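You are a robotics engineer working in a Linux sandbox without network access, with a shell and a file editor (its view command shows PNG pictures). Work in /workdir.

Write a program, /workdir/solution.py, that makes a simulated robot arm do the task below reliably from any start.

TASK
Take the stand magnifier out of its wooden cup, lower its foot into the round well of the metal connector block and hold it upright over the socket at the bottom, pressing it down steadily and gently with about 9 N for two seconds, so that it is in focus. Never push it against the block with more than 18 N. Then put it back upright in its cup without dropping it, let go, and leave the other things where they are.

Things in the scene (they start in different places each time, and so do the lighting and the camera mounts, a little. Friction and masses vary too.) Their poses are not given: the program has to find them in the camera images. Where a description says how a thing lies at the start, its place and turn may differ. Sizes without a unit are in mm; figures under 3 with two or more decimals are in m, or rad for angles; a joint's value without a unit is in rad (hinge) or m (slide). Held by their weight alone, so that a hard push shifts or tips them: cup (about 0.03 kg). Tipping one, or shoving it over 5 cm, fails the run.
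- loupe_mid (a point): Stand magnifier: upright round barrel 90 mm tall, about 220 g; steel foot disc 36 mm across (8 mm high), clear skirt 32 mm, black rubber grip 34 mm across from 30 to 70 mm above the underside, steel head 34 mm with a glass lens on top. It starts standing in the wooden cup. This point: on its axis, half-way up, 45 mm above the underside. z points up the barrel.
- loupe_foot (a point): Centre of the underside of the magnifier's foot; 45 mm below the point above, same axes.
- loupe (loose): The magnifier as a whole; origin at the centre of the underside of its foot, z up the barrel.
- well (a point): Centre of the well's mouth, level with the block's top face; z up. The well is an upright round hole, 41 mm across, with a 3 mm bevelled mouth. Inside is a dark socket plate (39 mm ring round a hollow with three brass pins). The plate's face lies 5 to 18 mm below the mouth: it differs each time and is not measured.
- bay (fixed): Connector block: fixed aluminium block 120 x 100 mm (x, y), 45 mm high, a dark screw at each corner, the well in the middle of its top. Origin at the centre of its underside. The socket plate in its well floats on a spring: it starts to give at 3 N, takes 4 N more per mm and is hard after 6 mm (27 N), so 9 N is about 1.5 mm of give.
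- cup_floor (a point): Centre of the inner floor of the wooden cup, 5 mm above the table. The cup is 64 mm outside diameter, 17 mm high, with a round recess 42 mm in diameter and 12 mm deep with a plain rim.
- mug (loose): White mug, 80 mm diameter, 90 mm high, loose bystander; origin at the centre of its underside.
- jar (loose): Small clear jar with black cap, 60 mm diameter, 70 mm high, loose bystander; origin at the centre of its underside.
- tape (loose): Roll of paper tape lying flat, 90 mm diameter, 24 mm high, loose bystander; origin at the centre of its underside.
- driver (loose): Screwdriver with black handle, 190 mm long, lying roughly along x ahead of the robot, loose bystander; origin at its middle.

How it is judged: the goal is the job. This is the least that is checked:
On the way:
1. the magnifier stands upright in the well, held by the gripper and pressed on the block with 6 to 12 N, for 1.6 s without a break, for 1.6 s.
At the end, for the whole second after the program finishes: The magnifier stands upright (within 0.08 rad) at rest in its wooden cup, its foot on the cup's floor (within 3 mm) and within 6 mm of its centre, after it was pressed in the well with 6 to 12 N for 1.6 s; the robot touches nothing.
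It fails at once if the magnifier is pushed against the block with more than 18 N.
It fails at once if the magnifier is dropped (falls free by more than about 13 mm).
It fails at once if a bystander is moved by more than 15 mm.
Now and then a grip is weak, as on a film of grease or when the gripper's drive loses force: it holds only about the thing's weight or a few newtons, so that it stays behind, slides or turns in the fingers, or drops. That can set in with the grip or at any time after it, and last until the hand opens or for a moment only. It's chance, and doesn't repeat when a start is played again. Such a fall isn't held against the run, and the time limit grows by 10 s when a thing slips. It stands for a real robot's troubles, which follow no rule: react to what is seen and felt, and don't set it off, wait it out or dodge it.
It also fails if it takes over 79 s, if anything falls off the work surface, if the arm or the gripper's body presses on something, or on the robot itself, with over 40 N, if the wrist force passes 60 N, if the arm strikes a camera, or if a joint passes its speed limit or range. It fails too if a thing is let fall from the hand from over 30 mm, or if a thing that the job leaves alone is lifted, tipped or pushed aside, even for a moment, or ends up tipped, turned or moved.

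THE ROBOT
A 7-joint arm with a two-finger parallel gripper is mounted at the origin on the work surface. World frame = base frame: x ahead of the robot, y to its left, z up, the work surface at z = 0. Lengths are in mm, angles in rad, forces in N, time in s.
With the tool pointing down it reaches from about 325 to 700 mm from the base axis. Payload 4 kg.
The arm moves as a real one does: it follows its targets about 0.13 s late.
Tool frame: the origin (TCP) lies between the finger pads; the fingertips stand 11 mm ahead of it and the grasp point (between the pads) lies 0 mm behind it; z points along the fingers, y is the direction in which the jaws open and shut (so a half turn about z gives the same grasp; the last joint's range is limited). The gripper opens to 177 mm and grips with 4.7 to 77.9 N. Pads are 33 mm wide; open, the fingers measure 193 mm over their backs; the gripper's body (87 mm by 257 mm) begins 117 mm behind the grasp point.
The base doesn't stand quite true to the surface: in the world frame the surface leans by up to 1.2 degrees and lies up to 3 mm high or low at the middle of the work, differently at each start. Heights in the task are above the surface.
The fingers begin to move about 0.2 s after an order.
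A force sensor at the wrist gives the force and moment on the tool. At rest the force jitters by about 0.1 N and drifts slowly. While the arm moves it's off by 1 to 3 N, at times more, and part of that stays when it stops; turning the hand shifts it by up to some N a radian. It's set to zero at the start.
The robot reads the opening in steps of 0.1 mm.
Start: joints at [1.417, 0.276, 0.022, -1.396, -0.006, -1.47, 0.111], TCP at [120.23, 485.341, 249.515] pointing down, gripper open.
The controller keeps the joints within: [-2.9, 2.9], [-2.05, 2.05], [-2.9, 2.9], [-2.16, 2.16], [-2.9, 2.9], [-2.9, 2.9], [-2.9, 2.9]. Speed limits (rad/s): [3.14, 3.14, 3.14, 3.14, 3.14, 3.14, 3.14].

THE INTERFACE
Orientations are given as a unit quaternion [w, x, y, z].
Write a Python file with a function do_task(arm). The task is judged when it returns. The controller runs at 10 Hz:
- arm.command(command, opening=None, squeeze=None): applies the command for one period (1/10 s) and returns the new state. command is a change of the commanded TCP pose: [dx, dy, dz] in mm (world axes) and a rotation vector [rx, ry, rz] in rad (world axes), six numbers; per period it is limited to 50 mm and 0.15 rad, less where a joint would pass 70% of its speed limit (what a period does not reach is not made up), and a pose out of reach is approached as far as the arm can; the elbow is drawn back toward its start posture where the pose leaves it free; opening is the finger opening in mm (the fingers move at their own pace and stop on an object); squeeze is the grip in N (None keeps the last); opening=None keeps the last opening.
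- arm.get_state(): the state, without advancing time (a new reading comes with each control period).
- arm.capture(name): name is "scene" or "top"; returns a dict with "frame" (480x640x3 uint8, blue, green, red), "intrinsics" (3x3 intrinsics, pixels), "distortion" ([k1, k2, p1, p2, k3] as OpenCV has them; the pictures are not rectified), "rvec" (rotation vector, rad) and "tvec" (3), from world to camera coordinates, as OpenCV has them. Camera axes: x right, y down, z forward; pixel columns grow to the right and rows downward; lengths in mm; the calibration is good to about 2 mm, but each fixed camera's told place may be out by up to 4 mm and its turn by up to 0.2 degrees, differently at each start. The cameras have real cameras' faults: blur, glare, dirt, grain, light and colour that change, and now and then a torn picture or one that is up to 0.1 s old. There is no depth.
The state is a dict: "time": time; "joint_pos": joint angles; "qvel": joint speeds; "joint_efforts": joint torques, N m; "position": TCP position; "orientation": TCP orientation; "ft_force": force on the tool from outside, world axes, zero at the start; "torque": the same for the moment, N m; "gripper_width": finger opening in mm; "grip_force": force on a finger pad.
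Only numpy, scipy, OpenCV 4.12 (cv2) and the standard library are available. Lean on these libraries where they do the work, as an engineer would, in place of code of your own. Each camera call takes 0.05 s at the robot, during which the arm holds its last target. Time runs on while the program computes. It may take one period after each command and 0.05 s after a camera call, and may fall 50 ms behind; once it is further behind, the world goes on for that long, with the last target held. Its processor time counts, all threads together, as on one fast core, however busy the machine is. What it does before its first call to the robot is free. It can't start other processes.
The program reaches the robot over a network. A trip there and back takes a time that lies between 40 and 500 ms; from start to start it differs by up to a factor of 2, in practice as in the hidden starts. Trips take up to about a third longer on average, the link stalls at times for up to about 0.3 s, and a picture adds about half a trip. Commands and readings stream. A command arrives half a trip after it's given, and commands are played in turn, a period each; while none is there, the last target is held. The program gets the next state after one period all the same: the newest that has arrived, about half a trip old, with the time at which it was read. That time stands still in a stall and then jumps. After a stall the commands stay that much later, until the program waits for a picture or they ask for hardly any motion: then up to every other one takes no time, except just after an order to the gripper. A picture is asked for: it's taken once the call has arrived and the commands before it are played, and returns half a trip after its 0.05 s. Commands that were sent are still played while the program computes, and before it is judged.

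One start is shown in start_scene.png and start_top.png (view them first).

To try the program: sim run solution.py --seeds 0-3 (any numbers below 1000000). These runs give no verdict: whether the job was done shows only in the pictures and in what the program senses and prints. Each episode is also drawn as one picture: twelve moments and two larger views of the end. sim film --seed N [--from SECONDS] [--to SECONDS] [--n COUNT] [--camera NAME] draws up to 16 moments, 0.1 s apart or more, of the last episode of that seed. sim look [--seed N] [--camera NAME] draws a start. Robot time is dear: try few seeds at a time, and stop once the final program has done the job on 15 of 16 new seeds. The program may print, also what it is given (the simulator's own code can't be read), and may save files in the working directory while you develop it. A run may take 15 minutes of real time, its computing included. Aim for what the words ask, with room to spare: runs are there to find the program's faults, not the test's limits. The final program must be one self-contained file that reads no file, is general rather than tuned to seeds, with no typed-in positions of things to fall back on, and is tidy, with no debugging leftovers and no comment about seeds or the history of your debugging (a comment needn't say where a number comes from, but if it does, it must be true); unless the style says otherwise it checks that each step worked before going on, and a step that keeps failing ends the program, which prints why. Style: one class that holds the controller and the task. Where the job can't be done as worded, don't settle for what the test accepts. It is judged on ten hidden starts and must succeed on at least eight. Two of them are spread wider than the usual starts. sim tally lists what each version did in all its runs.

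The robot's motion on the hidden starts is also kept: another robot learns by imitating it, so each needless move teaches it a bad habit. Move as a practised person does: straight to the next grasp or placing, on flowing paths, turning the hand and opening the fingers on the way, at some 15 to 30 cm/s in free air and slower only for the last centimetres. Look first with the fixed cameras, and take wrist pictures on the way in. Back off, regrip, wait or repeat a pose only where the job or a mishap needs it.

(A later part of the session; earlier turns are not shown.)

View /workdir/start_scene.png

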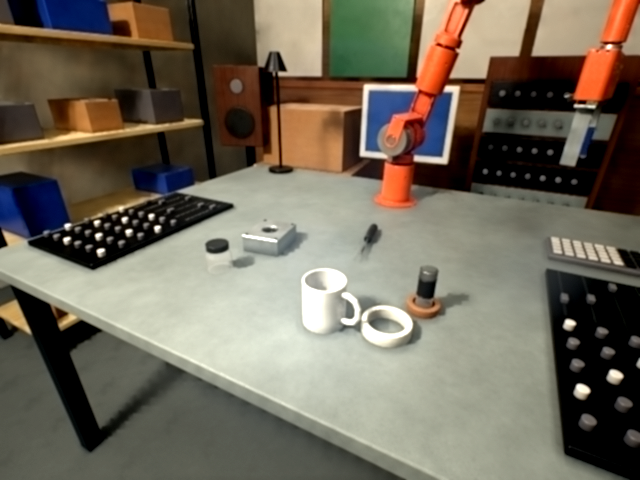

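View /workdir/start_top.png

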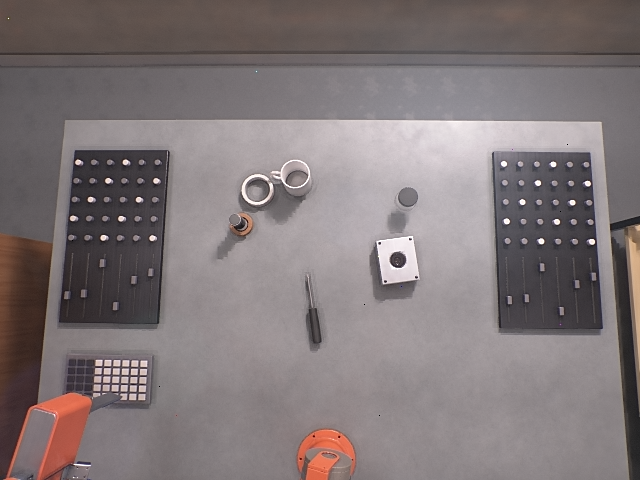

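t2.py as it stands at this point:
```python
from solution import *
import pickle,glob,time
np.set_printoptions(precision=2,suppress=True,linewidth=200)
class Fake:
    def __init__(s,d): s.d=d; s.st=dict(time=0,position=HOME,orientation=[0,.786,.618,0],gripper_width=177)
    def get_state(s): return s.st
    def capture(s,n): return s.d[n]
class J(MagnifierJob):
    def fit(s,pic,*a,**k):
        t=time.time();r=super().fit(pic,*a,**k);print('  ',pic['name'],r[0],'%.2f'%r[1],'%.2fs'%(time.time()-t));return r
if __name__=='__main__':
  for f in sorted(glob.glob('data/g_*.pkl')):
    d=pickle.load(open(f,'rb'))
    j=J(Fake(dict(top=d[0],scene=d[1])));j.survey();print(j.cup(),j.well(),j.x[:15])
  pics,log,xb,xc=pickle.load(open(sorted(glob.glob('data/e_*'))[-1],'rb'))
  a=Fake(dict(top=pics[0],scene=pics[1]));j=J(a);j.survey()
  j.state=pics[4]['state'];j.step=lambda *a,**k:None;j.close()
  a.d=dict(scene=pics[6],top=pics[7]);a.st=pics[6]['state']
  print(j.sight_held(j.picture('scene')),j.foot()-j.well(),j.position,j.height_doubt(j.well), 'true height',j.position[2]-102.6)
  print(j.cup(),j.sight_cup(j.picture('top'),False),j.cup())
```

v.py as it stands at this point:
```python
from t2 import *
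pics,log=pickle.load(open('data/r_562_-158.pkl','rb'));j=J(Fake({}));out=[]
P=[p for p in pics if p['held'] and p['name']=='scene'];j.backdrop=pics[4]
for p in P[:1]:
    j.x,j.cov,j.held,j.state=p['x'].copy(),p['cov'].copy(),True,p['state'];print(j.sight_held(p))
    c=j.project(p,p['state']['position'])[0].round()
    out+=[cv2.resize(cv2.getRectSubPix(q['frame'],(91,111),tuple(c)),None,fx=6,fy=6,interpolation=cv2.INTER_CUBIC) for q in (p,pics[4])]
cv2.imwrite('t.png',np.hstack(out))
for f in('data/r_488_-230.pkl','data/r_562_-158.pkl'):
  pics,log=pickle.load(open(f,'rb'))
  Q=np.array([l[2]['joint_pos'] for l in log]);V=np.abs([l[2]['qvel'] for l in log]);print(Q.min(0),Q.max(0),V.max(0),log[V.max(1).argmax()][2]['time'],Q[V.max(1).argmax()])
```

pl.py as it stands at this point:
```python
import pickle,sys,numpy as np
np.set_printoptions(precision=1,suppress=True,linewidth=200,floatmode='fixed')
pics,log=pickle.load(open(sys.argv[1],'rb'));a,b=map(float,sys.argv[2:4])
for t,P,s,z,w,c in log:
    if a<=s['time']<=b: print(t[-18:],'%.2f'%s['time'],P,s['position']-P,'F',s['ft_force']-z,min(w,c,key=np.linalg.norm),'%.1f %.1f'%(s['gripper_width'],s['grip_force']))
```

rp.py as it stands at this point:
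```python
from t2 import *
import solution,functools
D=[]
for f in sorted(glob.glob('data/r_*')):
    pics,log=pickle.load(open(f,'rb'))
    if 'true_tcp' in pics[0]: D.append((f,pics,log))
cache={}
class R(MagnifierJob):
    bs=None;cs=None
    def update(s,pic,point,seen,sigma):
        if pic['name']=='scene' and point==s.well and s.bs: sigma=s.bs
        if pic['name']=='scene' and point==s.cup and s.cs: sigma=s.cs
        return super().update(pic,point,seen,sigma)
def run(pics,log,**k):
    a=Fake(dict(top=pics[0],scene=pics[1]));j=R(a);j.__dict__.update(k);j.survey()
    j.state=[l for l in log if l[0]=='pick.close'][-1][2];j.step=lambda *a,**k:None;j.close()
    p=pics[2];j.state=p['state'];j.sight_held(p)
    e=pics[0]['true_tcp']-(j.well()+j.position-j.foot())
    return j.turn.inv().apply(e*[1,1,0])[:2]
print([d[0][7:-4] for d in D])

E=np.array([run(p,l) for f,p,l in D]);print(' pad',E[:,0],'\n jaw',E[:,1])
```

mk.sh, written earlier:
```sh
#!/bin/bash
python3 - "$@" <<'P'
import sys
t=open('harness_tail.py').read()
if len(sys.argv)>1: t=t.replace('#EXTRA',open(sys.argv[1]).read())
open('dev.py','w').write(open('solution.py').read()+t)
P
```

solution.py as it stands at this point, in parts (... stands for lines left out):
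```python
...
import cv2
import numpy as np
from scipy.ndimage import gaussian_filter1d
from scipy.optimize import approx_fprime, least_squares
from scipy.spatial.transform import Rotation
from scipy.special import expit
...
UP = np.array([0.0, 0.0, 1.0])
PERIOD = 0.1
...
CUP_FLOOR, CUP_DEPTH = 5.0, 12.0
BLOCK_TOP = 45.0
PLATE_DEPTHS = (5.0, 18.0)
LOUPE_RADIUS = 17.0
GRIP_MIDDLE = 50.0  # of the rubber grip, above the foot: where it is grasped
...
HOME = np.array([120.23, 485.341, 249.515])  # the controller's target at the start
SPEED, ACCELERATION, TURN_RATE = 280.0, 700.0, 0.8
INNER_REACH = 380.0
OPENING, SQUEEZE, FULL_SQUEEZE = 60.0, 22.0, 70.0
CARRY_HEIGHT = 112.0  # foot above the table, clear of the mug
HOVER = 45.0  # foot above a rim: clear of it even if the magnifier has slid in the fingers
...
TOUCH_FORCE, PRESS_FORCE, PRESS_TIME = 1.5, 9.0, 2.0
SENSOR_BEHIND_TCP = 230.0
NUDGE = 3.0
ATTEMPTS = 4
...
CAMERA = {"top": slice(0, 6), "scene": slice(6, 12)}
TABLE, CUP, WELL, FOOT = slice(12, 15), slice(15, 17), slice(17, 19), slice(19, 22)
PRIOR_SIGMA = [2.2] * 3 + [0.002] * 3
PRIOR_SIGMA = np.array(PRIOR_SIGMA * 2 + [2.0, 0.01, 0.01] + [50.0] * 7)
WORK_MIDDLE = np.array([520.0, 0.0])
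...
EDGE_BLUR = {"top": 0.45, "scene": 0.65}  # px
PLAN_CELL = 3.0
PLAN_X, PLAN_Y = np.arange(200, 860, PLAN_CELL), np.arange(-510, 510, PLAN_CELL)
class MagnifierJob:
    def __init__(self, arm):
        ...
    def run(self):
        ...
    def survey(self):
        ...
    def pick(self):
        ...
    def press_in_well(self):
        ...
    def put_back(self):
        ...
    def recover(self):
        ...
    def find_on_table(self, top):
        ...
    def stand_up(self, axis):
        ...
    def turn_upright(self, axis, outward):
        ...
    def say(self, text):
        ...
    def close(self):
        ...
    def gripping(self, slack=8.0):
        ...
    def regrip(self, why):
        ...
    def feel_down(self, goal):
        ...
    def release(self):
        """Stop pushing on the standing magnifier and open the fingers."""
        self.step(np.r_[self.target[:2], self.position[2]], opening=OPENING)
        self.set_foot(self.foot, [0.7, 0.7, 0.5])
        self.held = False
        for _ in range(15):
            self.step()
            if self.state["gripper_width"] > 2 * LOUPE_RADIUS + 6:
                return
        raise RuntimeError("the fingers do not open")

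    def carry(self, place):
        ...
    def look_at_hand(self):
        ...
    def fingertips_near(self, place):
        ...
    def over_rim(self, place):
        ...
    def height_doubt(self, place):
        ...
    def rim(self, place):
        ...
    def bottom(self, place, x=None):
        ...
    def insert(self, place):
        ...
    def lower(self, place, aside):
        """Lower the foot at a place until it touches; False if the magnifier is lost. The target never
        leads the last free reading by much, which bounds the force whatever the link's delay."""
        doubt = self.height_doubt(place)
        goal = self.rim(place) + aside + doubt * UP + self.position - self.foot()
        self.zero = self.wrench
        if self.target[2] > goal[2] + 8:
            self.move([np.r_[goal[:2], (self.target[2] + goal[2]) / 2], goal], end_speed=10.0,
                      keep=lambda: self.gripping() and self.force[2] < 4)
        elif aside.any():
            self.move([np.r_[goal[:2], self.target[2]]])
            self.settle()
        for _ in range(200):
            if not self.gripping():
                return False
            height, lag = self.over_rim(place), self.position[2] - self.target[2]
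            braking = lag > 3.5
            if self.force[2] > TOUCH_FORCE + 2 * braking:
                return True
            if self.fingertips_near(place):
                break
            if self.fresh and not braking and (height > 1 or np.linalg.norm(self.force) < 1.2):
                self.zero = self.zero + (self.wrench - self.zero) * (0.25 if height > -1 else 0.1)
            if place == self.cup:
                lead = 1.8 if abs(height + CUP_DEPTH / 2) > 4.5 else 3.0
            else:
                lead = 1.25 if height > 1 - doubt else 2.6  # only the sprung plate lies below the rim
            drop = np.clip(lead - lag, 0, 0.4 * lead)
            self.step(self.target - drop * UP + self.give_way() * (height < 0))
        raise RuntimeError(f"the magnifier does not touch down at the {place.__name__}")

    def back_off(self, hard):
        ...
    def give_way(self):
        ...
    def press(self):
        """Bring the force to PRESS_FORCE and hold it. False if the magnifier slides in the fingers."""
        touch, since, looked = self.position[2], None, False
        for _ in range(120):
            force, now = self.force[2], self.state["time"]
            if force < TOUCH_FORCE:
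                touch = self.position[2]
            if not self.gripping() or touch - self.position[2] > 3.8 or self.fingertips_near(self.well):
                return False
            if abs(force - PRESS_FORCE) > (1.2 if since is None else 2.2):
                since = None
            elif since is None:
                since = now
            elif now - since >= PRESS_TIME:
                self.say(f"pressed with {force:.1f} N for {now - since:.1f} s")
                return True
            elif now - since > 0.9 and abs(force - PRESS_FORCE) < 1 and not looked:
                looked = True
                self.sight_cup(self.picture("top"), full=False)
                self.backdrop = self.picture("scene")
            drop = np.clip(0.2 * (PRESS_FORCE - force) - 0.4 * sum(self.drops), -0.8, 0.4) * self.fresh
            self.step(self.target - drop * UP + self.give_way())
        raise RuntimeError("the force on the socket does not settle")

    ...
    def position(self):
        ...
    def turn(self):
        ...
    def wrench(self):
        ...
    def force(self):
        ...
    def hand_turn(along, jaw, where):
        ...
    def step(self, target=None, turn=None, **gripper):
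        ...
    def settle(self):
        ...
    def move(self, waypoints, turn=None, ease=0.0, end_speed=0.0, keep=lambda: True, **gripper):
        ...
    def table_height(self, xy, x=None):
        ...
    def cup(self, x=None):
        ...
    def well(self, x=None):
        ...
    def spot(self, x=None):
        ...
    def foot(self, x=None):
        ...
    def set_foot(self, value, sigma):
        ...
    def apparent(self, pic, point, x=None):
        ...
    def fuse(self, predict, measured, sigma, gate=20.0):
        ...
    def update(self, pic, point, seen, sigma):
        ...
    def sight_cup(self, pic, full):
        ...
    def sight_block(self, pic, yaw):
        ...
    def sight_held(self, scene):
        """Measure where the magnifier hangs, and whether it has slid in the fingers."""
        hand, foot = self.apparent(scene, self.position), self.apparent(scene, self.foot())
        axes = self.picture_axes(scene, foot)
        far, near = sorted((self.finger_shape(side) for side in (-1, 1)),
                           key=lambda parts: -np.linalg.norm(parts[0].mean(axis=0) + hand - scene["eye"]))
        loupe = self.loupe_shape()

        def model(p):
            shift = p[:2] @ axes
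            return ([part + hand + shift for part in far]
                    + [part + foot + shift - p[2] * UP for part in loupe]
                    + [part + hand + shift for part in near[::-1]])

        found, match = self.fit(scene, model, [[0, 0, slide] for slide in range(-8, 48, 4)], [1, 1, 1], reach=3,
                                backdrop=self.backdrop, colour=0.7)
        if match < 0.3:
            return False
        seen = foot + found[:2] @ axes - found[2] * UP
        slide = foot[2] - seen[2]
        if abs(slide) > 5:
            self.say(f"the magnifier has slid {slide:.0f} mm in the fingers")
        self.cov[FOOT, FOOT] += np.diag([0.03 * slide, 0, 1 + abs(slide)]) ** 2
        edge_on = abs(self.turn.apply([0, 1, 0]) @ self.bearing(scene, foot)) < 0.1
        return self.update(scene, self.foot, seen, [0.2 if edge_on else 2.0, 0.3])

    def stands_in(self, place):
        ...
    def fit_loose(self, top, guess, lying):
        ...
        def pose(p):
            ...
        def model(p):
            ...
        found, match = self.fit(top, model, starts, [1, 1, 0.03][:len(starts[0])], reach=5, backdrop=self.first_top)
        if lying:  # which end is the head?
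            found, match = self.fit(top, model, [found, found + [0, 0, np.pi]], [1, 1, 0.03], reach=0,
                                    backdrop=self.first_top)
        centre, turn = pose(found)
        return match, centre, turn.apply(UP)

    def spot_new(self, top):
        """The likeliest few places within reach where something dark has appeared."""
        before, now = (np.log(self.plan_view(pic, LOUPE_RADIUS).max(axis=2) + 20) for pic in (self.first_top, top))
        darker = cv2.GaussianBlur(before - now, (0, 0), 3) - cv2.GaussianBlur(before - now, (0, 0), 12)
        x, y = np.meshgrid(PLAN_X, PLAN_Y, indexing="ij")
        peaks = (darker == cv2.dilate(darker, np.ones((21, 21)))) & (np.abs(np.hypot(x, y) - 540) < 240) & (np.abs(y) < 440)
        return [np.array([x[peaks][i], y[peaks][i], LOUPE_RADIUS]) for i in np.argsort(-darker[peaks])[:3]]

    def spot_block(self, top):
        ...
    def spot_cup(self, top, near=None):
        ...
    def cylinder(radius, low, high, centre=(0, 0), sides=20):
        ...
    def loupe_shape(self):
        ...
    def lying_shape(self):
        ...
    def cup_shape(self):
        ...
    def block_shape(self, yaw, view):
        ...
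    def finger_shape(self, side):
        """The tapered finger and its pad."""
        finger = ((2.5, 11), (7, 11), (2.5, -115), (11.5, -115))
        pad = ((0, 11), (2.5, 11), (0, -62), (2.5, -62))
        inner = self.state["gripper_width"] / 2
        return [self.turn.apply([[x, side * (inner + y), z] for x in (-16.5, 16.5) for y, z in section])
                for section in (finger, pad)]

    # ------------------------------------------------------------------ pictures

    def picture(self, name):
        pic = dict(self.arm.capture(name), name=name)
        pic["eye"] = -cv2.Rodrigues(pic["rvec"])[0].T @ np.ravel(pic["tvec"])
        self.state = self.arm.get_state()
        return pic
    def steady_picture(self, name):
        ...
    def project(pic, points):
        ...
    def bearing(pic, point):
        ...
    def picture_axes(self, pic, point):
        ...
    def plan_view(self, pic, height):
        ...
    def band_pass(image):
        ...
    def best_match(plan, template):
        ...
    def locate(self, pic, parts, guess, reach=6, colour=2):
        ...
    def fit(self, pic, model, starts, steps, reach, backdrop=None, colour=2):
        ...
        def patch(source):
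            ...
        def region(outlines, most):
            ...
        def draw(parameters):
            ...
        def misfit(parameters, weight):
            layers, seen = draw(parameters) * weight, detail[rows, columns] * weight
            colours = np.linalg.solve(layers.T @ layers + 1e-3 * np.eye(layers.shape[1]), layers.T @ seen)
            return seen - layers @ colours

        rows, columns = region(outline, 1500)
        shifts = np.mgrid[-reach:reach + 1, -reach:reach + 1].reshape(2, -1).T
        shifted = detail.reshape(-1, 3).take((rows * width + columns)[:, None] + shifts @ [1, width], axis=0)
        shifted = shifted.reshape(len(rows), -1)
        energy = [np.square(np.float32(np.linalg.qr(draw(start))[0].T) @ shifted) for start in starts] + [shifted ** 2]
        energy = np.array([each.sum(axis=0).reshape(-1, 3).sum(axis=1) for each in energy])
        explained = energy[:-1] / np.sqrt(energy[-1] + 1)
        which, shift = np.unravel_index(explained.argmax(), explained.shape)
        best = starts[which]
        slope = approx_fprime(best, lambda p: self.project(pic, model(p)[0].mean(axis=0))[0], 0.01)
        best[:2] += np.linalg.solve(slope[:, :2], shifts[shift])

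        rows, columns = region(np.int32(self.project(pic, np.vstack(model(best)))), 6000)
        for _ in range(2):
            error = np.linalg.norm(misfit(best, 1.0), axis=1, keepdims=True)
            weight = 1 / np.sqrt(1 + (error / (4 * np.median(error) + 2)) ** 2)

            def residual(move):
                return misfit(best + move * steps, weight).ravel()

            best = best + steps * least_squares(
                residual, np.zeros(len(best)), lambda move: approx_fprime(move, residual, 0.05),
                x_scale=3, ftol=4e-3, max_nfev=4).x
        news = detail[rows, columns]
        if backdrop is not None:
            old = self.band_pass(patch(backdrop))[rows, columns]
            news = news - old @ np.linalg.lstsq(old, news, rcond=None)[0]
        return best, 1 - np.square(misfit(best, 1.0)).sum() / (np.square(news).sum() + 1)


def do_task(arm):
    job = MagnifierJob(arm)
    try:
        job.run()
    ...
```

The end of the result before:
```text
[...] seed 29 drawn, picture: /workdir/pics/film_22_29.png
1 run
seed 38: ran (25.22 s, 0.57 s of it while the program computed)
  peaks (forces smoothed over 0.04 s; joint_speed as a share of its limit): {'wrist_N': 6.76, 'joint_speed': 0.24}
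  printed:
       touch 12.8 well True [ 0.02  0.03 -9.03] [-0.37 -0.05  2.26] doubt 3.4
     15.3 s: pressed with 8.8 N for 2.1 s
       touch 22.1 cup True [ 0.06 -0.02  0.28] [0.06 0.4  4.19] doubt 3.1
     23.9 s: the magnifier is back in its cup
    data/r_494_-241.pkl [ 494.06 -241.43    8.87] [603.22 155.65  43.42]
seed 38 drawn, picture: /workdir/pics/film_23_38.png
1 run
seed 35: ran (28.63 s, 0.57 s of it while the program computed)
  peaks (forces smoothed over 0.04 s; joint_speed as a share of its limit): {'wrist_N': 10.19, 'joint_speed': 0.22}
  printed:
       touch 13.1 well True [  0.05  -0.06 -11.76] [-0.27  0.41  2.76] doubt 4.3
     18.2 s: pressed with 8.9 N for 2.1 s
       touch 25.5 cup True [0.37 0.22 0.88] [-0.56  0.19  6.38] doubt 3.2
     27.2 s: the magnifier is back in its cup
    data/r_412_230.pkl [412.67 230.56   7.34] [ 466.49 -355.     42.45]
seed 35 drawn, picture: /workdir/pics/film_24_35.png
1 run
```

```bash
cd /workdir; cat > v.py <<'E'
from t2 import *
out=[]
for f in ('data/r_694_-96.pkl','data/r_562_-158.pkl'):
  pics,log=pickle.load(open(f,'rb'));j=J(Fake({}))
  P=[p for p in pics if p['held'] and p['name']=='scene']
  print([p['state']['time'] for p in P])
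  for p,b in ((P[0],pics[4]),(P[-1],P[-2])):
    j.backdrop=b
    j.x,j.cov,j.held,j.state=p['x'].copy(),p['cov'].copy(),True,p['state'];print(j.sight_held(p))
    c=j.project(p,p['state']['position'])[0].round()
    out+=[np.vstack([cv2.resize(cv2.getRectSubPix(q['frame'],(81,111),tuple(c)),None,fx=5,fy=5,interpolation=cv2.INTER_CUBIC) for q in (p,b)])]
cv2.imwrite('t.png',np.hstack(out))
E
python3 v.py; python3 pl.py data/r_694_-96.pkl 17.2 22.5; python3 pl.py data/r_412_230.pkl 12.9 16.5;python3 pl.py data/r_493_-143.pkl 20 21
```

View /workdir/t.png

```text
[9.3917, 9.6667, 9.9167, 21.8083, 25.725]
   scene [-0.11  0.16 -1.66] 0.25 0.36s
False
   scene [ 0.74  2.56 39.97] 0.35 0.22s
 25.7 s: the magnifier has slid 37 mm in the fingers
True
[32.9917, 33.275, 33.6667, 43.3, 47.5167]
   scene [-0.06  2.69  3.95] 0.25 0.27s
False
   scene [0.6  1.09 3.19] 0.58 0.23s
True
lower.lower 17.27 [607.2 218.5  82.1] [-0.0  0.1  0.9] F [-0.2 -0.2 -0.2] [ -0.0   0.1 -10.0] 33.4 22.0
lower.lower 17.37 [607.2 218.5  81.8] [0.0 0.1 1.1] F [-0.3 -0.1  1.4] [  0.0   0.1 -10.1] 33.4 22.0
lower.lower 17.47 [607.2 218.5  81.7] [0.1 0.1 1.2] F [-0.5  0.3  2.6] [  0.1   0.1 -10.2] 33.4 22.0
insert.back_off 17.57 [607.2 218.5  86.9] [ 0.1  0.1 -4.2] F [-0.8  0.5  3.7] [  0.1   0.1 -10.4] 33.4 22.0
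insert.back_off 17.67 [607.2 218.5  86.9] [ 0.2  0.1 -4.5] F [-1.0  0.4  3.9] [  0.2   0.1 -10.6] 33.4 22.0
insert.back_off 17.77 [607.2 218.5  86.9] [ 0.1  0.1 -4.4] F [-0.0  0.6  4.3] [  0.2   0.1 -10.6] 33.4 22.0
insert.back_off 17.87 [607.2 218.5  86.9] [ 0.1  0.1 -4.0] F [-0.0  0.5  2.5] [  0.1   0.1 -10.2] 33.4 22.0
insert.back_off 17.97 [607.2 218.5  86.9] [-0.9 -0.4 -3.8] F [ 0.2  0.3 -0.2] [-1.0 -0.4 -9.9] 33.4 22.0
back_off.settle 18.06 [607.2 218.5  86.9] [-1.6 -0.8 -3.3] F [ 0.0 -0.1 -0.0] [-1.9 -0.9 -9.5] 33.4 22.0
back_off.settle 18.16 [607.2 218.5  86.9] [-1.4 -0.7 -2.9] F [ 0.2  0.1 -0.0] [-1.7 -0.8 -9.1] 33.4 22.0
back_off.settle 18.27 [607.2 218.5  86.9] [-1.0 -0.4 -2.0] F [-0.4  0.3 -0.4] [-1.2 -0.5 -8.2] 33.4 22.0
back_off.settle 18.37 [607.2 218.5  86.9] [-0.6 -0.2 -1.2] F [-0.4  0.2 -0.1] [-0.8 -0.3 -7.4] 33.4 22.0
back_off.settle 18.47 [607.2 218.5  86.9] [-0.4 -0.1 -0.6] F [ 0.3  0.4 -0.5] [-0.5 -0.2 -6.8] 33.4 22.0
ress_in_well.press 18.56 [607.2 218.5  86.5] [-0.4 -0.1  0.0] F [ 0.1  0.8 -0.1] [-0.4 -0.1 -6.5] 33.4 22.0
ress_in_well.press 18.67 [607.2 218.5  86.1] [-0.2 -0.2  0.7] F [ 0.2  0.3 -0.2] [-0.3 -0.2 -6.3] 33.4 22.0
ress_in_well.press 18.76 [607.2 218.5  85.7] [-0.2 -0.2  1.1] F [-0.1  0.4 -0.3] [-0.3 -0.2 -6.3] 33.4 22.0
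ress_in_well.press 18.87 [607.2 218.5  85.3] [-0.2 -0.1  1.5] F [ 0.2  0.4 -0.3] [-0.3 -0.2 -6.3] 33.4 22.0
ress_in_well.press 18.97 [607.2 218.5  84.9] [-0.2 -0.1  1.9] F [ 0.1  0.5 -0.2] [-0.2 -0.1 -6.3] 33.4 22.0
ress_in_well.press 19.07 [607.2 218.5  84.5] [0.4 0.2 2.3] F [ 0.2  0.3 -0.2] [ 0.4  0.2 -6.3] 33.4 22.0
ress_in_well.press 19.17 [607.2 218.5  84.1] [0.8 0.4 2.7] F [-0.2  0.2 -0.0] [ 1.0  0.5 -6.3] 33.4 22.0
ress_in_well.press 19.27 [607.2 218.5  83.7] [1.3 0.6 3.1] F [-0.4  0.2 -0.1] [ 1.4  0.7 -6.3] 33.4 22.0
ress_in_well.press 19.37 [607.2 218.5  83.3] [1.1 0.6 3.0] F [-0.7  0.4 -0.3] [ 1.2  0.6 -6.7] 33.4 22.0
ress_in_well.press 19.47 [607.2 218.5  82.9] [0.8 0.4 2.9] F [-0.3  0.0 -0.3] [ 0.9  0.5 -7.2] 33.4 22.0
ress_in_well.press 19.56 [607.2 218.5  82.5] [0.6 0.4 3.0] F [-0.2  0.2  0.1] [ 0.7  0.5 -7.6] 33.4 22.0
ress_in_well.press 19.67 [607.2 218.5  82.1] [0.5 0.4 3.0] F [-0.3  0.5 -0.1] [ 0.6  0.4 -7.9] 33.4 22.0
ress_in_well.press 19.76 [607.2 218.5  81.7] [0.4 0.4 2.7] F [ 0.1  0.1 -0.6] [ 0.5  0.4 -8.6] 33.4 22.0
ress_in_well.press 19.87 [607.2 218.5  81.3] [0.2 0.3 2.0] F [0.8 0.4 0.0] [ 0.3  0.3 -9.7] 33.4 22.0
ress_in_well.press 19.96 [607.2 218.5  80.9] [0.2 0.3 2.0] F [-0.4  0.4  2.3] [  0.3   0.3 -10.1] 33.4 22.0
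ress_in_well.press 20.07 [607.2 218.5  80.5] [0.3 0.3 2.1] F [-0.0  0.3  3.5] [  0.3   0.4 -10.5] 33.4 22.0
ress_in_well.press 20.15 [607.2 218.5  80.1] [0.3 0.3 2.2] F [-0.7  0.1  4.9] [  0.4   0.4 -10.8] 33.4 22.0
ress_in_well.press 20.27 [607.2 218.5  79.8] [0.3 0.3 2.1] F [-0.5 -0.2  6.7] [  0.4   0.4 -11.2] 33.4 22.0
ress_in_well.press 20.37 [607.2 218.5  79.7] [0.4 0.3 1.7] F [-0.8 -0.0  8.3] [  0.4   0.4 -11.6] 33.4 22.0
ress_in_well.press 20.47 [607.2 218.5  79.9] [0.4 0.3 1.3] F [-1.4  0.1  9.1] [  0.5   0.4 -11.9] 33.4 22.0
ress_in_well.press 20.57 [607.2 218.5  80.0] [0.4 0.4 1.1] F [-1.4 -0.2  9.3] [  0.5   0.4 -12.0] 33.4 22.0
ress_in_well.press 20.65 [607.2 218.5  80.0] [0.4 0.3 1.1] F [-1.3 -0.2  9.5] [  0.5   0.4 -12.0] 33.4 22.0
ress_in_well.press 20.77 [607.2 218.5  80.0] [0.4 0.3 1.1] F [-1.3 -0.0  9.5] [  0.5   0.4 -12.0] 33.4 22.0
ress_in_well.press 20.86 [607.2 218.5  80.0] [0.4 0.3 1.0] F [-1.5 -0.2  9.4] [  0.5   0.4 -12.0] 33.4 22.0
ress_in_well.press 20.97 [607.2 218.5  80.1] [0.4 0.3 1.0] F [-1.4 -0.2  9.3] [  0.5   0.4 -12.0] 33.4 22.0
ress_in_well.press 21.07 [607.2 218.5  80.1] [0.4 0.3 1.0] F [-1.3 -0.1  9.6] [  0.5   0.4 -12.0] 33.4 22.0
ress_in_well.press 21.17 [607.2 218.5  80.2] [0.4 0.3 0.9] F [-1.3 -0.1  9.6] [  0.5   0.4 -12.0] 33.4 22.0
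ress_in_well.press 21.27 [607.2 218.5  80.2] [0.4 0.3 0.8] F [-1.2 -0.3  9.4] [  0.5   0.4 -12.0] 33.4 22.0
ress_in_well.press 21.37 [607.2 218.5  80.3] [0.4 0.3 0.8] F [-1.4 -0.0  9.4] [  0.5   0.4 -12.0] 33.4 22.0
ress_in_well.press 21.91 [607.2 218.5  80.3] [0.4 0.3 0.8] F [-1.2  0.0  9.1] [  0.4   0.4 -12.0] 33.4 22.0
ress_in_well.press 22.02 [607.2 218.5  80.3] [0.4 0.3 0.8] F [-1.2 -0.2  9.5] [  0.5   0.4 -12.0] 33.4 22.0
ress_in_well.press 22.12 [607.2 218.5  80.4] [0.4 0.3 0.7] F [-1.3 -0.5  9.4] [  0.5   0.4 -12.0] 33.4 22.0
ress_in_well.press 22.21 [607.2 218.5  80.4] [0.4 0.3 0.7] F [-1.5 -0.1  9.4] [  0.4   0.4 -12.0] 33.4 22.0
ress_in_well.press 22.32 [607.2 218.5  80.4] [0.4 0.3 0.6] F [-1.4 -0.2  9.5] [  0.4   0.4 -12.0] 33.4 22.0
ress_in_well.press 22.42 [607.2 218.5  80.5] [0.4 0.3 0.6] F [-1.3 -0.3  9.3] [  0.4   0.4 -12.0] 33.4 22.0
lower.lower 12.98 [ 466.0 -355.4   76.0] [ 0.0 -0.0  1.6] F [ 0.3 -0.1 -0.1] [  0.1  -0.0 -11.2] 33.4 21.9
lower.lower 13.07 [ 466.0 -355.4   75.0] [ 0.0 -0.0  2.1] F [-0.3  0.4  2.8] [  0.1  -0.1 -11.8] 33.4 21.9
ress_in_well.press 13.18 [ 466.0 -355.4   74.8] [ 0.1 -0.0  1.8] F [-0.8  1.0  4.5] [  0.1  -0.1 -12.3] 33.4 22.0
ress_in_well.press 13.28 [ 466.0 -355.4   74.7] [ 0.1 -0.1  1.3] F [-1.1  1.1  6.7] [  0.1  -0.1 -12.8] 33.4 22.0
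ress_in_well.press 13.38 [ 466.0 -355.4   74.8] [ 0.1 -0.1  1.0] F [-1.6  1.4  7.4] [  0.1  -0.1 -13.1] 33.4 22.0
ress_in_well.press 13.48 [ 466.0 -355.4   74.5] [ 0.1 -0.1  1.1] F [-0.9  1.1  8.1] [  0.1  -0.1 -13.2] 33.4 22.0
ress_in_well.press 13.57 [ 466.0 -355.4   74.5] [ 0.1 -0.1  1.1] F [-1.4  1.7  8.3] [  0.1  -0.1 -13.3] 33.4 22.0
ress_in_well.press 13.68 [ 466.0 -355.4   74.4] [ 0.1 -0.1  1.0] F [-1.4  1.5  8.8] [  0.1  -0.1 -13.4] 33.4 22.0
ress_in_well.press 13.78 [ 466.0 -355.4   74.5] [ 0.1 -0.1  0.8] F [-1.6  1.6  9.1] [  0.1  -0.1 -13.5] 33.4 22.0
ress_in_well.press 13.87 [ 466.0 -355.4   74.6] [ 0.1 -0.1  0.7] F [-1.5  1.6  9.6] [  0.1  -0.1 -13.6] 33.4 22.0
ress_in_well.press 13.97 [ 466.0 -355.4   74.6] [ 0.1 -0.1  0.6] F [-1.5  1.6  9.2] [  0.1  -0.1 -13.6] 33.4 22.0
ress_in_well.press 14.08 [ 466.0 -355.4   74.6] [ 0.1 -0.1  0.6] F [-1.5  1.6  9.5] [  0.1  -0.1 -13.7] 33.4 22.0
ress_in_well.press 14.18 [ 466.0 -355.4   74.7] [ 0.1 -0.1  0.4] F [-1.3  1.7  9.7] [  0.1  -0.1 -13.7] 33.4 22.0
ress_in_well.press 14.28 [ 466.0 -355.4   74.8] [ 0.1 -0.1  0.3] F [-1.7  2.0 10.1] [  0.1  -0.1 -13.8] 33.4 22.0
ress_in_well.press 14.38 [ 466.0 -355.4   74.9] [ 0.1 -0.1  0.1] F [-1.5  1.6 10.1] [  0.1  -0.1 -13.8] 33.4 22.0
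ress_in_well.press 14.47 [ 466.0 -355.4   75.0] [ 0.1 -0.1 -0.0] F [-1.9  2.1 10.1] [  0.1  -0.1 -13.9] 33.4 22.0
ress_in_well.press 14.47 [ 466.0 -355.4   75.1] [ 0.1 -0.1 -0.1] F [-1.9  2.1 10.1] [  0.1  -0.1 -13.9] 33.4 22.0
ress_in_well.press 14.47 [ 466.0 -355.4   75.1] [ 0.1 -0.1 -0.1] F [-1.9  2.1 10.1] [  0.1  -0.1 -13.9] 33.4 22.0
ress_in_well.press 14.75 [ 466.0 -355.4   75.1] [ 0.2 -0.1 -0.2] F [-2.0  2.1 10.9] [  0.1  -0.2 -13.9] 33.4 22.0
ress_in_well.press 14.88 [ 466.0 -355.4   75.5] [ 0.2 -0.2 -0.5] F [-1.5  2.0 10.6] [  0.2  -0.2 -13.9] 33.4 22.0
ress_in_well.press 14.97 [ 466.0 -355.4   75.6] [ 0.2 -0.2 -0.7] F [-1.7  2.1 10.8] [  0.2  -0.2 -14.0] 33.4 22.0
ress_in_well.press 15.08 [ 466.0 -355.4   75.8] [ 0.3 -0.3 -0.9] F [-1.6  1.6 10.9] [  0.3  -0.4 -14.0] 33.4 22.0
ress_in_well.press 15.18 [ 466.0 -355.4   75.9] [ 0.3 -0.3 -1.0] F [-2.1  2.1 10.7] [  0.3  -0.4 -14.0] 33.4 22.0
ress_in_well.press 15.28 [ 466.0 -355.4   76.1] [ 0.3 -0.3 -1.2] F [-2.0  2.0 11.1] [  0.3  -0.4 -14.0] 33.4 22.0
ress_in_well.press 15.38 [ 466.0 -355.4   76.3] [ 0.4 -0.4 -1.5] F [-1.8  1.9 11.3] [  0.4  -0.4 -14.0] 33.4 22.0
ress_in_well.press 15.48 [ 466.0 -355.4   76.5] [ 0.4 -0.4 -1.7] F [-1.9  1.8 11.2] [  0.4  -0.5 -14.0] 33.4 22.0
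ress_in_well.press 15.58 [ 466.0 -355.4   76.7] [ 0.4 -0.4 -1.9] F [-2.3  2.2 11.4] [  0.4  -0.5 -14.1] 33.4 22.0
ress_in_well.press 15.68 [ 466.0 -355.4   76.9] [ 0.4 -0.4 -2.1] F [-1.9  1.8 11.2] [  0.4  -0.5 -14.1] 33.4 22.0
ress_in_well.press 15.78 [ 466.0 -355.4   77.1] [ 0.4 -0.4 -2.3] F [-1.7  1.9 11.2] [  0.4  -0.4 -14.1] 33.4 22.0
ress_in_well.press 15.88 [ 466.0 -355.4   77.3] [ 0.4 -0.4 -2.5] F [-1.4  1.5 11.3] [  0.4  -0.4 -14.1] 33.4 22.0
ress_in_well.press 15.98 [ 466.0 -355.4   77.5] [ 0.4 -0.4 -2.6] F [-1.2  1.3 10.8] [  0.4  -0.4 -14.0] 33.4 22.0
ress_in_well.press 16.08 [ 466.0 -355.4   77.7] [ 0.4 -0.4 -2.7] F [-1.4  1.0 10.6] [  0.4  -0.4 -13.9] 33.4 22.0
ress_in_well.press 16.18 [ 466.0 -355.4   77.8] [ 0.4 -0.4 -2.7] F [-0.9  1.3 10.0] [  0.4  -0.4 -13.8] 33.4 22.0
ress_in_well.press 16.28 [ 466.0 -355.4   77.8] [ 0.4 -0.4 -2.6] F [-1.0  0.9  9.5] [  0.3  -0.4 -13.7] 33.4 22.0
ress_in_well.press 16.38 [ 466.0 -355.4   77.8] [ 0.4 -0.4 -2.6] F [-0.6  0.8  9.7] [  0.3  -0.4 -13.6] 33.4 22.0
ress_in_well.press 16.48 [ 466.0 -355.4   77.9] [ 0.4 -0.4 -2.6] F [-0.7  0.6  9.5] [  0.3  -0.4 -13.6] 33.4 22.0
lower.lower 20.01 [ 493.6 -143.7   54.7] [-0.0  0.0  2.4] F [ 0.1 -0.5 -0.3] [ 0.1 -0.0  3.7] 33.4 22.0
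lower.lower 20.13 [ 493.6 -143.7   54.1] [ 0.0 -0.0  1.9] F [-0.5 -0.1 -0.2] [ 0.1 -0.0  2.5] 33.4 22.0
lower.lower 20.24 [ 493.6 -143.7   53.0] [-0.0  0.0  2.0] F [-0.0 -0.0  0.2] [ 0.1 -0.0  1.5] 33.4 22.0
lower.lower 20.34 [ 493.6 -143.7   52.0] [-0.0  0.0  2.9] F [0.2 0.5 5.4] [ 0.0 -0.0  1.4] 33.4 22.0
put_back.release 20.44 [ 493.6 -143.7   54.8] [ 0.0  0.1 -0.1] F [-0.9  1.7 12.8] [0.1 0.0 1.3] 33.4 22.0
put_back.release 20.54 [ 493.6 -143.7   54.8] [ 0.1  0.1 -0.1] F [-1.8  1.6 15.1] [0.1 0.0 1.3] 33.4 22.0
put_back.release 20.64 [ 493.6 -143.7   54.8] [ 0.1  0.1 -0.2] F [-2.2  2.4 15.5] [0.1 0.0 1.3] 33.4 22.0
put_back.release 20.74 [ 493.6 -143.7   54.8] [ 0.4 -0.3 -0.6] F [ 0.2 -0.4  3.4] [0.1 0.0 1.3] 45.7 0.0
put_back.move 20.84 [ 493.6 -143.7   57.4] [ 0.5 -0.2 -3.4] F [0.2 0.1 2.4] [0.1 0.0 1.3] 58.0 0.0
put_back.move 20.93 [ 493.6 -143.7   61.8] [ 0.3 -0.1 -7.8] F [0.4 0.2 2.4] [0.1 0.0 1.3] 59.7 0.0
```

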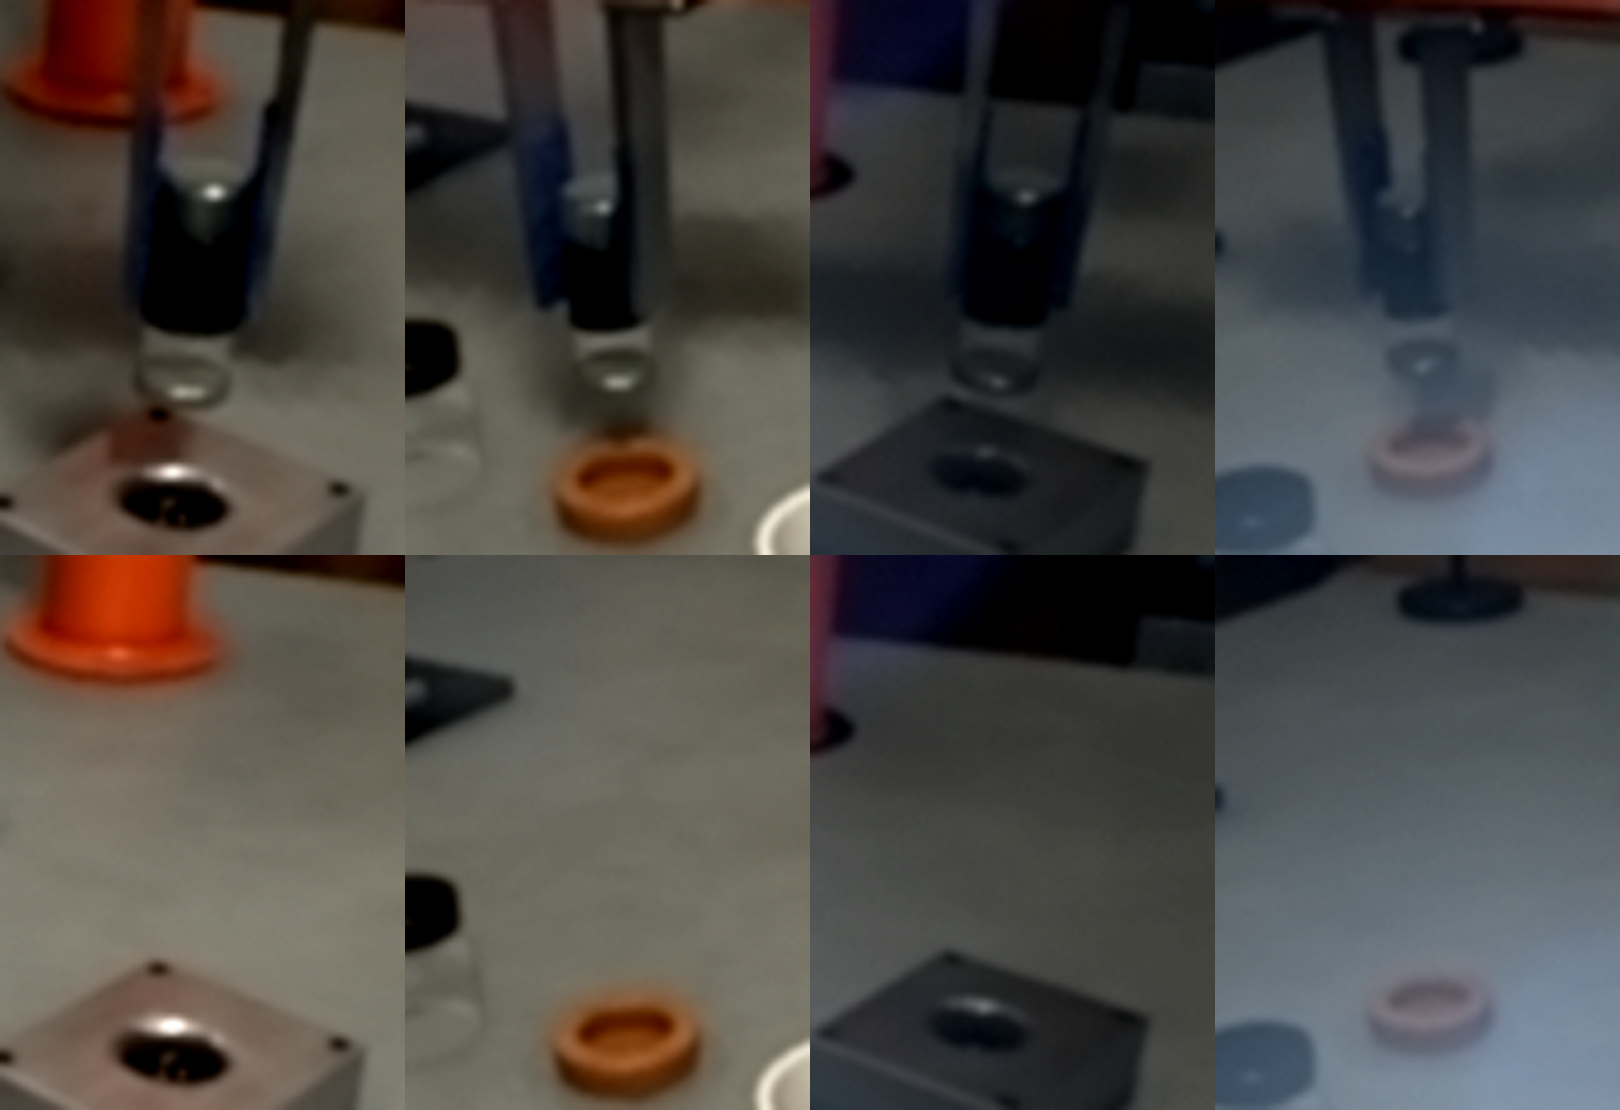

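```bash
cd /workdir; python3 - <<'E'
s=open('solution.py').read()
def rep(a,b,new):
    global s
    i=s.index(a);j=s.index(b,i);s=s[:i]+new+s[j:]
def sub(a,b):
    global s
    assert a in s,a
    s=s.replace(a,b)
sub("        loupe = self.loupe_shape()\n\n","        loupe = self.loupe_shape()\n        loupe.insert(1, self.cylinder(16, 18, 30))  # the skirt, milky against the hand's shadow\n\n")
rep("        found, match = self.fit(scene, model","        if match < 0.3","""        found, match = self.fit(scene, model, [[0, 0, self.spot_slide(scene, foot)]], [1, 1, 1], reach=3,
                                backdrop=self.backdrop, colour=0.7)
""")
sub('''    def spot_new(''','''    def spot_slide(self, scene, foot):
        """How far the magnifier hangs lower than thought, roughly, from the lower edge of its black grip."""
        view = self.bearing(scene, foot)
        front = [LOUPE_RADIUS * (np.sin(a) * np.cross(view, UP) - np.cos(a) * view) for a in np.linspace(-0.8, 0.8, 9)]
        slides = np.arange(-35.0, 60.0)
        points = foot + np.array(front) + (30 - slides)[:, None, None] * UP
        pixels = np.float32(self.project(scene, points)).reshape(len(slides), -1, 2)
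        light = cv2.remap(scene["frame"], pixels, None, cv2.INTER_LINEAR).max(axis=2)
        profile = np.log(np.percentile(light, 30, axis=1) + 15)
        edge = np.correlate(profile, np.r_[np.full(24, -1 / 24), np.full(12, 1 / 12)])
        return slides[edge.argmax() + 24]

    def spot_new(''')
rep('''        """The tapered finger''','''    # ------------------------------------------------------------------ pictures''','''        """The tapered finger, in three lengths since the light changes along it, and its pad."""
        sections = [[(y, z) for z in ends for y in (2.5, 7.4 - z / 28)] for ends in ((11, -25), (-25, -62), (-62, -115))]
        sections.append([(y, z) for z in (11, -62) for y in (0, 2.5)])
        inner = self.state["gripper_width"] / 2
        return [self.turn.apply([[x, side * (inner + y), z] for x in (-16.5, 16.5) for y, z in section])
                for section in sections]

''')
sub('''            drop = np.clip(0.2 * (PRESS_FORCE - force) - 0.4 * sum(self.drops), -0.8, 0.4) * self.fresh
            self.step(self.target - drop * UP + self.give_way())
''','''            # Allow for the sinking under way and for the steps that have not yet taken effect.
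            error = PRESS_FORCE - force - 10 * (last - self.position[2])
            drop = np.clip(0.27 * error - 0.4 * sum(self.drops), -0.6, 0.4) * self.fresh
            last = self.position[2]
            self.step(self.target - drop * UP + self.give_way())
''')
sub("touch, since, looked = self.position[2], None, False","touch = last = self.position[2]\n        since, looked = None, False")
sub("lead = 1.8 if abs(height + CUP_DEPTH / 2) > 4.5 else 3.0","lead = 3.0 if -8 < height < -1 else 1.8")
sub("self.position[2]], opening=OPENING)","self.position[2] + 0.5], opening=OPENING)")
sub('''        news = detail[rows, columns]
''','''        news = detail[rows, columns]
''')
sub("return best, 1 - np.square(misfit(best, 1.0)).sum() / (np.square(news).sum() + 1)","return best, 1 - np.square(misfit(best, weight)).sum() / (np.square(news * weight).sum() + 1)") if False else None
open('solution.py','w').write(s)
E
cat > t5.py <<'E'
from t2 import *
for f in sorted(glob.glob('data/r_*')):
    pics,log=pickle.load(open(f,'rb'));j=MagnifierJob(Fake({}))
    S=[p for p in pics if p['name']=='scene'];j.backdrop=S[0];o=[]
    for p in S:
        if not p['held']: continue
        j.x,j.cov,j.held,j.state=p['x'].copy(),p['cov'].copy(),True,p['state']
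        if j.over_rim(j.well)<0 and np.linalg.norm(j.foot()-j.well())<30: j.backdrop=p;continue
        j.say=lambda t:0
        j.fit=lambda *a,**k:(r:=MagnifierJob.fit(j,*a,**k),o.append('%3d %s %.2f'%(a[2][0][2],np.round([r[0][0],r[0][2]-r[0][1]],1),r[1])))[0];j.sight_held(p)
        if len(S)<7: j.backdrop=p
    print(f,' | '.join(o))
E
export OMP_NUM_THREADS=1; python3 t5.py; python3 rp.py
```

```text
data/r_398_190.pkl  -2 [-0.3 -0.6] 0.73 |  -2 [-1.9 -1.6] 0.49
data/r_412_230.pkl  -4 [-0.3 -2.6] 0.82 |   2 [-1.8  2.1] 0.71
data/r_460_-223.pkl   0 [-2.2  0.6] 0.80 |  -1 [2.1 0. ] 0.77
data/r_474_-324.pkl  -3 [-0.1 -1.9] 0.73 |  -3 [ 1.8 -1.4] 0.78
data/r_476_-197.pkl  -2 [ 1.3 -2. ] 0.50 |  -1 [ 1.  -0.6] 0.70
data/r_478_-273.pkl  -1 [-0.1 -0.4] 0.72 |  -1 [ 2.1 -0.1] 0.79
data/r_488_-230.pkl  -5 [-0.4 -4.7] 0.63 |  -1 [1.7 0.2] 0.49 |  -1 [ 1.5 -0.9] 0.56
data/r_493_-143.pkl  -2 [-2.  -1.9] 0.57 |   0 [ 0.6 -0.6] 0.74
data/r_494_-241.pkl  -1 [-2.1 -0.5] 0.65 |  -1 [ 1.7 -1. ] 0.53
data/r_537_239.pkl  -1 [ 1.9 -0.1] 0.77 |  -3 [-1.  -1.8] 0.69
data/r_545_236.pkl  22 [-1.2  9.7] 0.60 |  25 [-2.4 19.6] 0.66
data/r_561_138.pkl  -2 [ 2.4 -1.1] 0.79 |  -1 [-2.4 -1.7] 0.44
data/r_562_-158.pkl   0 [-0.1  0.8] 0.27 |   0 [-0.4  0.9] 0.23 |   0 [-0.4  0.9] 0.24 |   1 [0.5 1. ] 0.61
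data/r_594_133.pkl  -2 [ 1.9 -0.5] 0.76 |  -2 [-1.1 -1.8] 0.69
data/r_594_283.pkl  -1 [1.5 0.1] 0.78 |  -2 [-0.5 -1.2] 0.67
data/r_596_210.pkl 
data/r_597_284.pkl  -1 [1.5 1.2] 0.80 |  -4 [ 3. -3.] 0.71
data/r_627_-127.pkl  -2 [-0.7 -1. ] 0.57 |  -2 [ 1.5 -0.5] 0.72
data/r_694_-96.pkl  -2 [-0.1 -2. ] 0.29 |  -2 [-0.7 -1.9] 0.31 |  -2 [-0.8 -1.8] 0.31 |  -2 [ 0.9 -1.6] 0.47
['460_-223', '474_-324', '478_-273', '537_239', '561_138', '594_133', '594_283']
 pad [-0.77 -0.05 -1.05 -0.08  1.91  0.82  0.29] 
 jaw [-0.93  0.43 -0.06  0.11 -0.2  -0.93  2.31]
```

```bash
cd /workdir; python3 - <<'E'
s=open('solution.py').read()
def sub(a,b):
    global s
    assert a in s,a
    s=s.replace(a,b)
sub("        if match < 0.3:\n            return False\n        seen","        if match < 0.15:\n            return False\n        seen")
sub("[0.2 if edge_on else 2.0, 0.3])","np.array([0.2 if edge_on else 2.0, 0.3]) / min(1, 2 * match))")
open('solution.py','w').write(s)
E
cat > slip.py <<'E'
class Slip(Rec):
    n=0;stay=0
    def pick(s):
        s.n+=1
        if s.n>1: return super().pick()
        s.x[21]+=22; r=super().pick(); s.x[21]-=0; s.x[FOOT][2]-=22; print('   FORCED HIGH GRASP'); return r
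    def step(s,*a,**k):
        if s.pressed and s.stay==0: s.stay=1;k['opening']=37.;s.weak=True;print('   FORCED STAY');[Rec.step(s,opening=37.) for _ in range(3)];s.z=s.position[2]
        if s.stay==1:
            s.weak=False;s.state=dict(s.state,grip_force=22.)
            if s.position[2]>s.z+20: s.stay=2;k['opening']=0.
        super().step(*a,**k)
Job=Slip
E
./mk.sh slip.py; sim run dev.py --seeds 50;  ./mk.sh; sim run dev.py --seeds 51-55
```

```text
seed 50: ran (37.54 s, 0.71 s of it while the program computed)
  peaks (forces smoothed over 0.04 s; joint_speed as a share of its limit): {'wrist_N': 8.13, 'joint_speed': 0.23}
  printed:
       FORCED HIGH GRASP
     10.1 s: the magnifier has slid 45 mm in the fingers
       touch 12.8 well True [  0.21   0.81 -14.2 ] [-0.22  0.3   2.92] doubt 3.8
     14.6 s: the magnifier slides in the fingers: gripping anew
     17.5 s: the magnifier slides in the fingers: gripping anew
     22.4 s: pressed with 8.9 N for 2.0 s
       FORCED STAY
     24.0 s: looking for the magnifier
       touch 34.2 cup True [ 0.12 -0.09 -1.76] [-1.07  0.99  4.53] doubt 3.8
     36.1 s: the magnifier is back in its cup
    data/r_536_-288.pkl [ 536.28 -288.97    2.38] [595.07 180.98  45.09]
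seed 50 drawn, picture: /workdir/pics/film_25_50.png
1 run
seed 51: ran (26.92 s, 0.52 s of it while the program computed)
  peaks (forces smoothed over 0.04 s; joint_speed as a share of its limit): {'wrist_N': 7.0, 'joint_speed': 0.19}
  printed:
       touch 13.3 well True [ 0.05 -0.06 -7.34] [-0.29  0.63  2.79] doubt 3.9
     15.8 s: pressed with 9.4 N for 2.0 s
       touch 23.3 cup True [0.02 0.03 1.72] [-0.09  0.38  2.04] doubt 4.9
     25.6 s: the magnifier is back in its cup
    data/r_677_60.pkl [677.86  60.05   5.1 ] [ 540.47 -289.75   46.68]
seed 52: ran (25.73 s, 0.47 s of it while the program computed)
  peaks (forces smoothed over 0.04 s; joint_speed as a share of its limit): {'wrist_N': 8.31, 'joint_speed': 0.19}
  printed:
       touch 13.6 well True [  0.16  -0.05 -18.64] [-0.55  0.65  3.54] doubt 4.0
     15.9 s: pressed with 9.9 N for 2.0 s
       touch 22.6 cup True [0.11 0.06 2.08] [0.07 0.18 4.79] doubt 3.0
     24.4 s: the magnifier is back in its cup
    data/r_517_244.pkl [517.64 244.58   3.65] [ 518.93 -213.72   44.66]
seed 53: ran (23.68 s, 0.53 s of it while the program computed)
  peaks (forces smoothed over 0.04 s; joint_speed as a share of its limit): {'wrist_N': 8.48, 'joint_speed': 0.19}
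  printed:
       touch 12.2 well True [ 0.42 -0.13 -8.28] [-0.02  0.38  3.08] doubt 3.9
     14.4 s: pressed with 9.7 N for 2.0 s
       touch 20.5 cup True [0.24 0.1  2.39] [-0.5  -0.01  4.45] doubt 3.1
     22.3 s: the magnifier is back in its cup
    data/r_517_114.pkl [517.03 114.76   4.33] [ 504.84 -178.69   45.91]
seed 54: ran (24.09 s, 0.62 s of it while the program computed)
  peaks (forces smoothed over 0.04 s; joint_speed as a share of its limit): {'wrist_N': 8.12, 'joint_speed': 0.17}
  printed:
       touch 12.2 well True [  0.2   -0.1  -15.23] [-0.56  0.42  2.95] doubt 3.7
     14.6 s: pressed with 9.7 N for 2.1 s
       touch 20.9 cup True [ 0.01  0.01 -0.34] [-0.12  0.47  4.08] doubt 3.0
     22.8 s: the magnifier is back in its cup
    data/r_608_130.pkl [608.46 130.84   5.78] [ 553.08 -156.74   44.7 ]
seed 55: ran (27.75 s, 0.6 s of it while the program computed)
  peaks (forces smoothed over 0.04 s; joint_speed as a share of its limit): {'wrist_N': 11.24, 'joint_speed': 0.23}
  printed:
       touch 14.4 well True [  0.28   0.08 -15.7 ] [-0.28  0.06  2.76] doubt 3.6
     16.7 s: pressed with 9.0 N for 2.0 s
       touch 24.1 cup True [ 0.31 -0.03  0.83] [-0.57  1.01  3.81] doubt 3.2
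     26.4 s: the magnifier is back in its cup
    data/r_548_-220.pkl [ 548.38 -220.36    5.52] [422.22 197.7   44.64]
seed 51 drawn, picture: /workdir/pics/film_30_51.png
seed 52 drawn, picture: /workdir/pics/film_30_52.png
seed 53 drawn, picture: /workdir/pics/film_30_53.png
seed 54 drawn, picture: /workdir/pics/film_30_54.png
seed 55 drawn, picture: /workdir/pics/film_30_55.png
5 run
```

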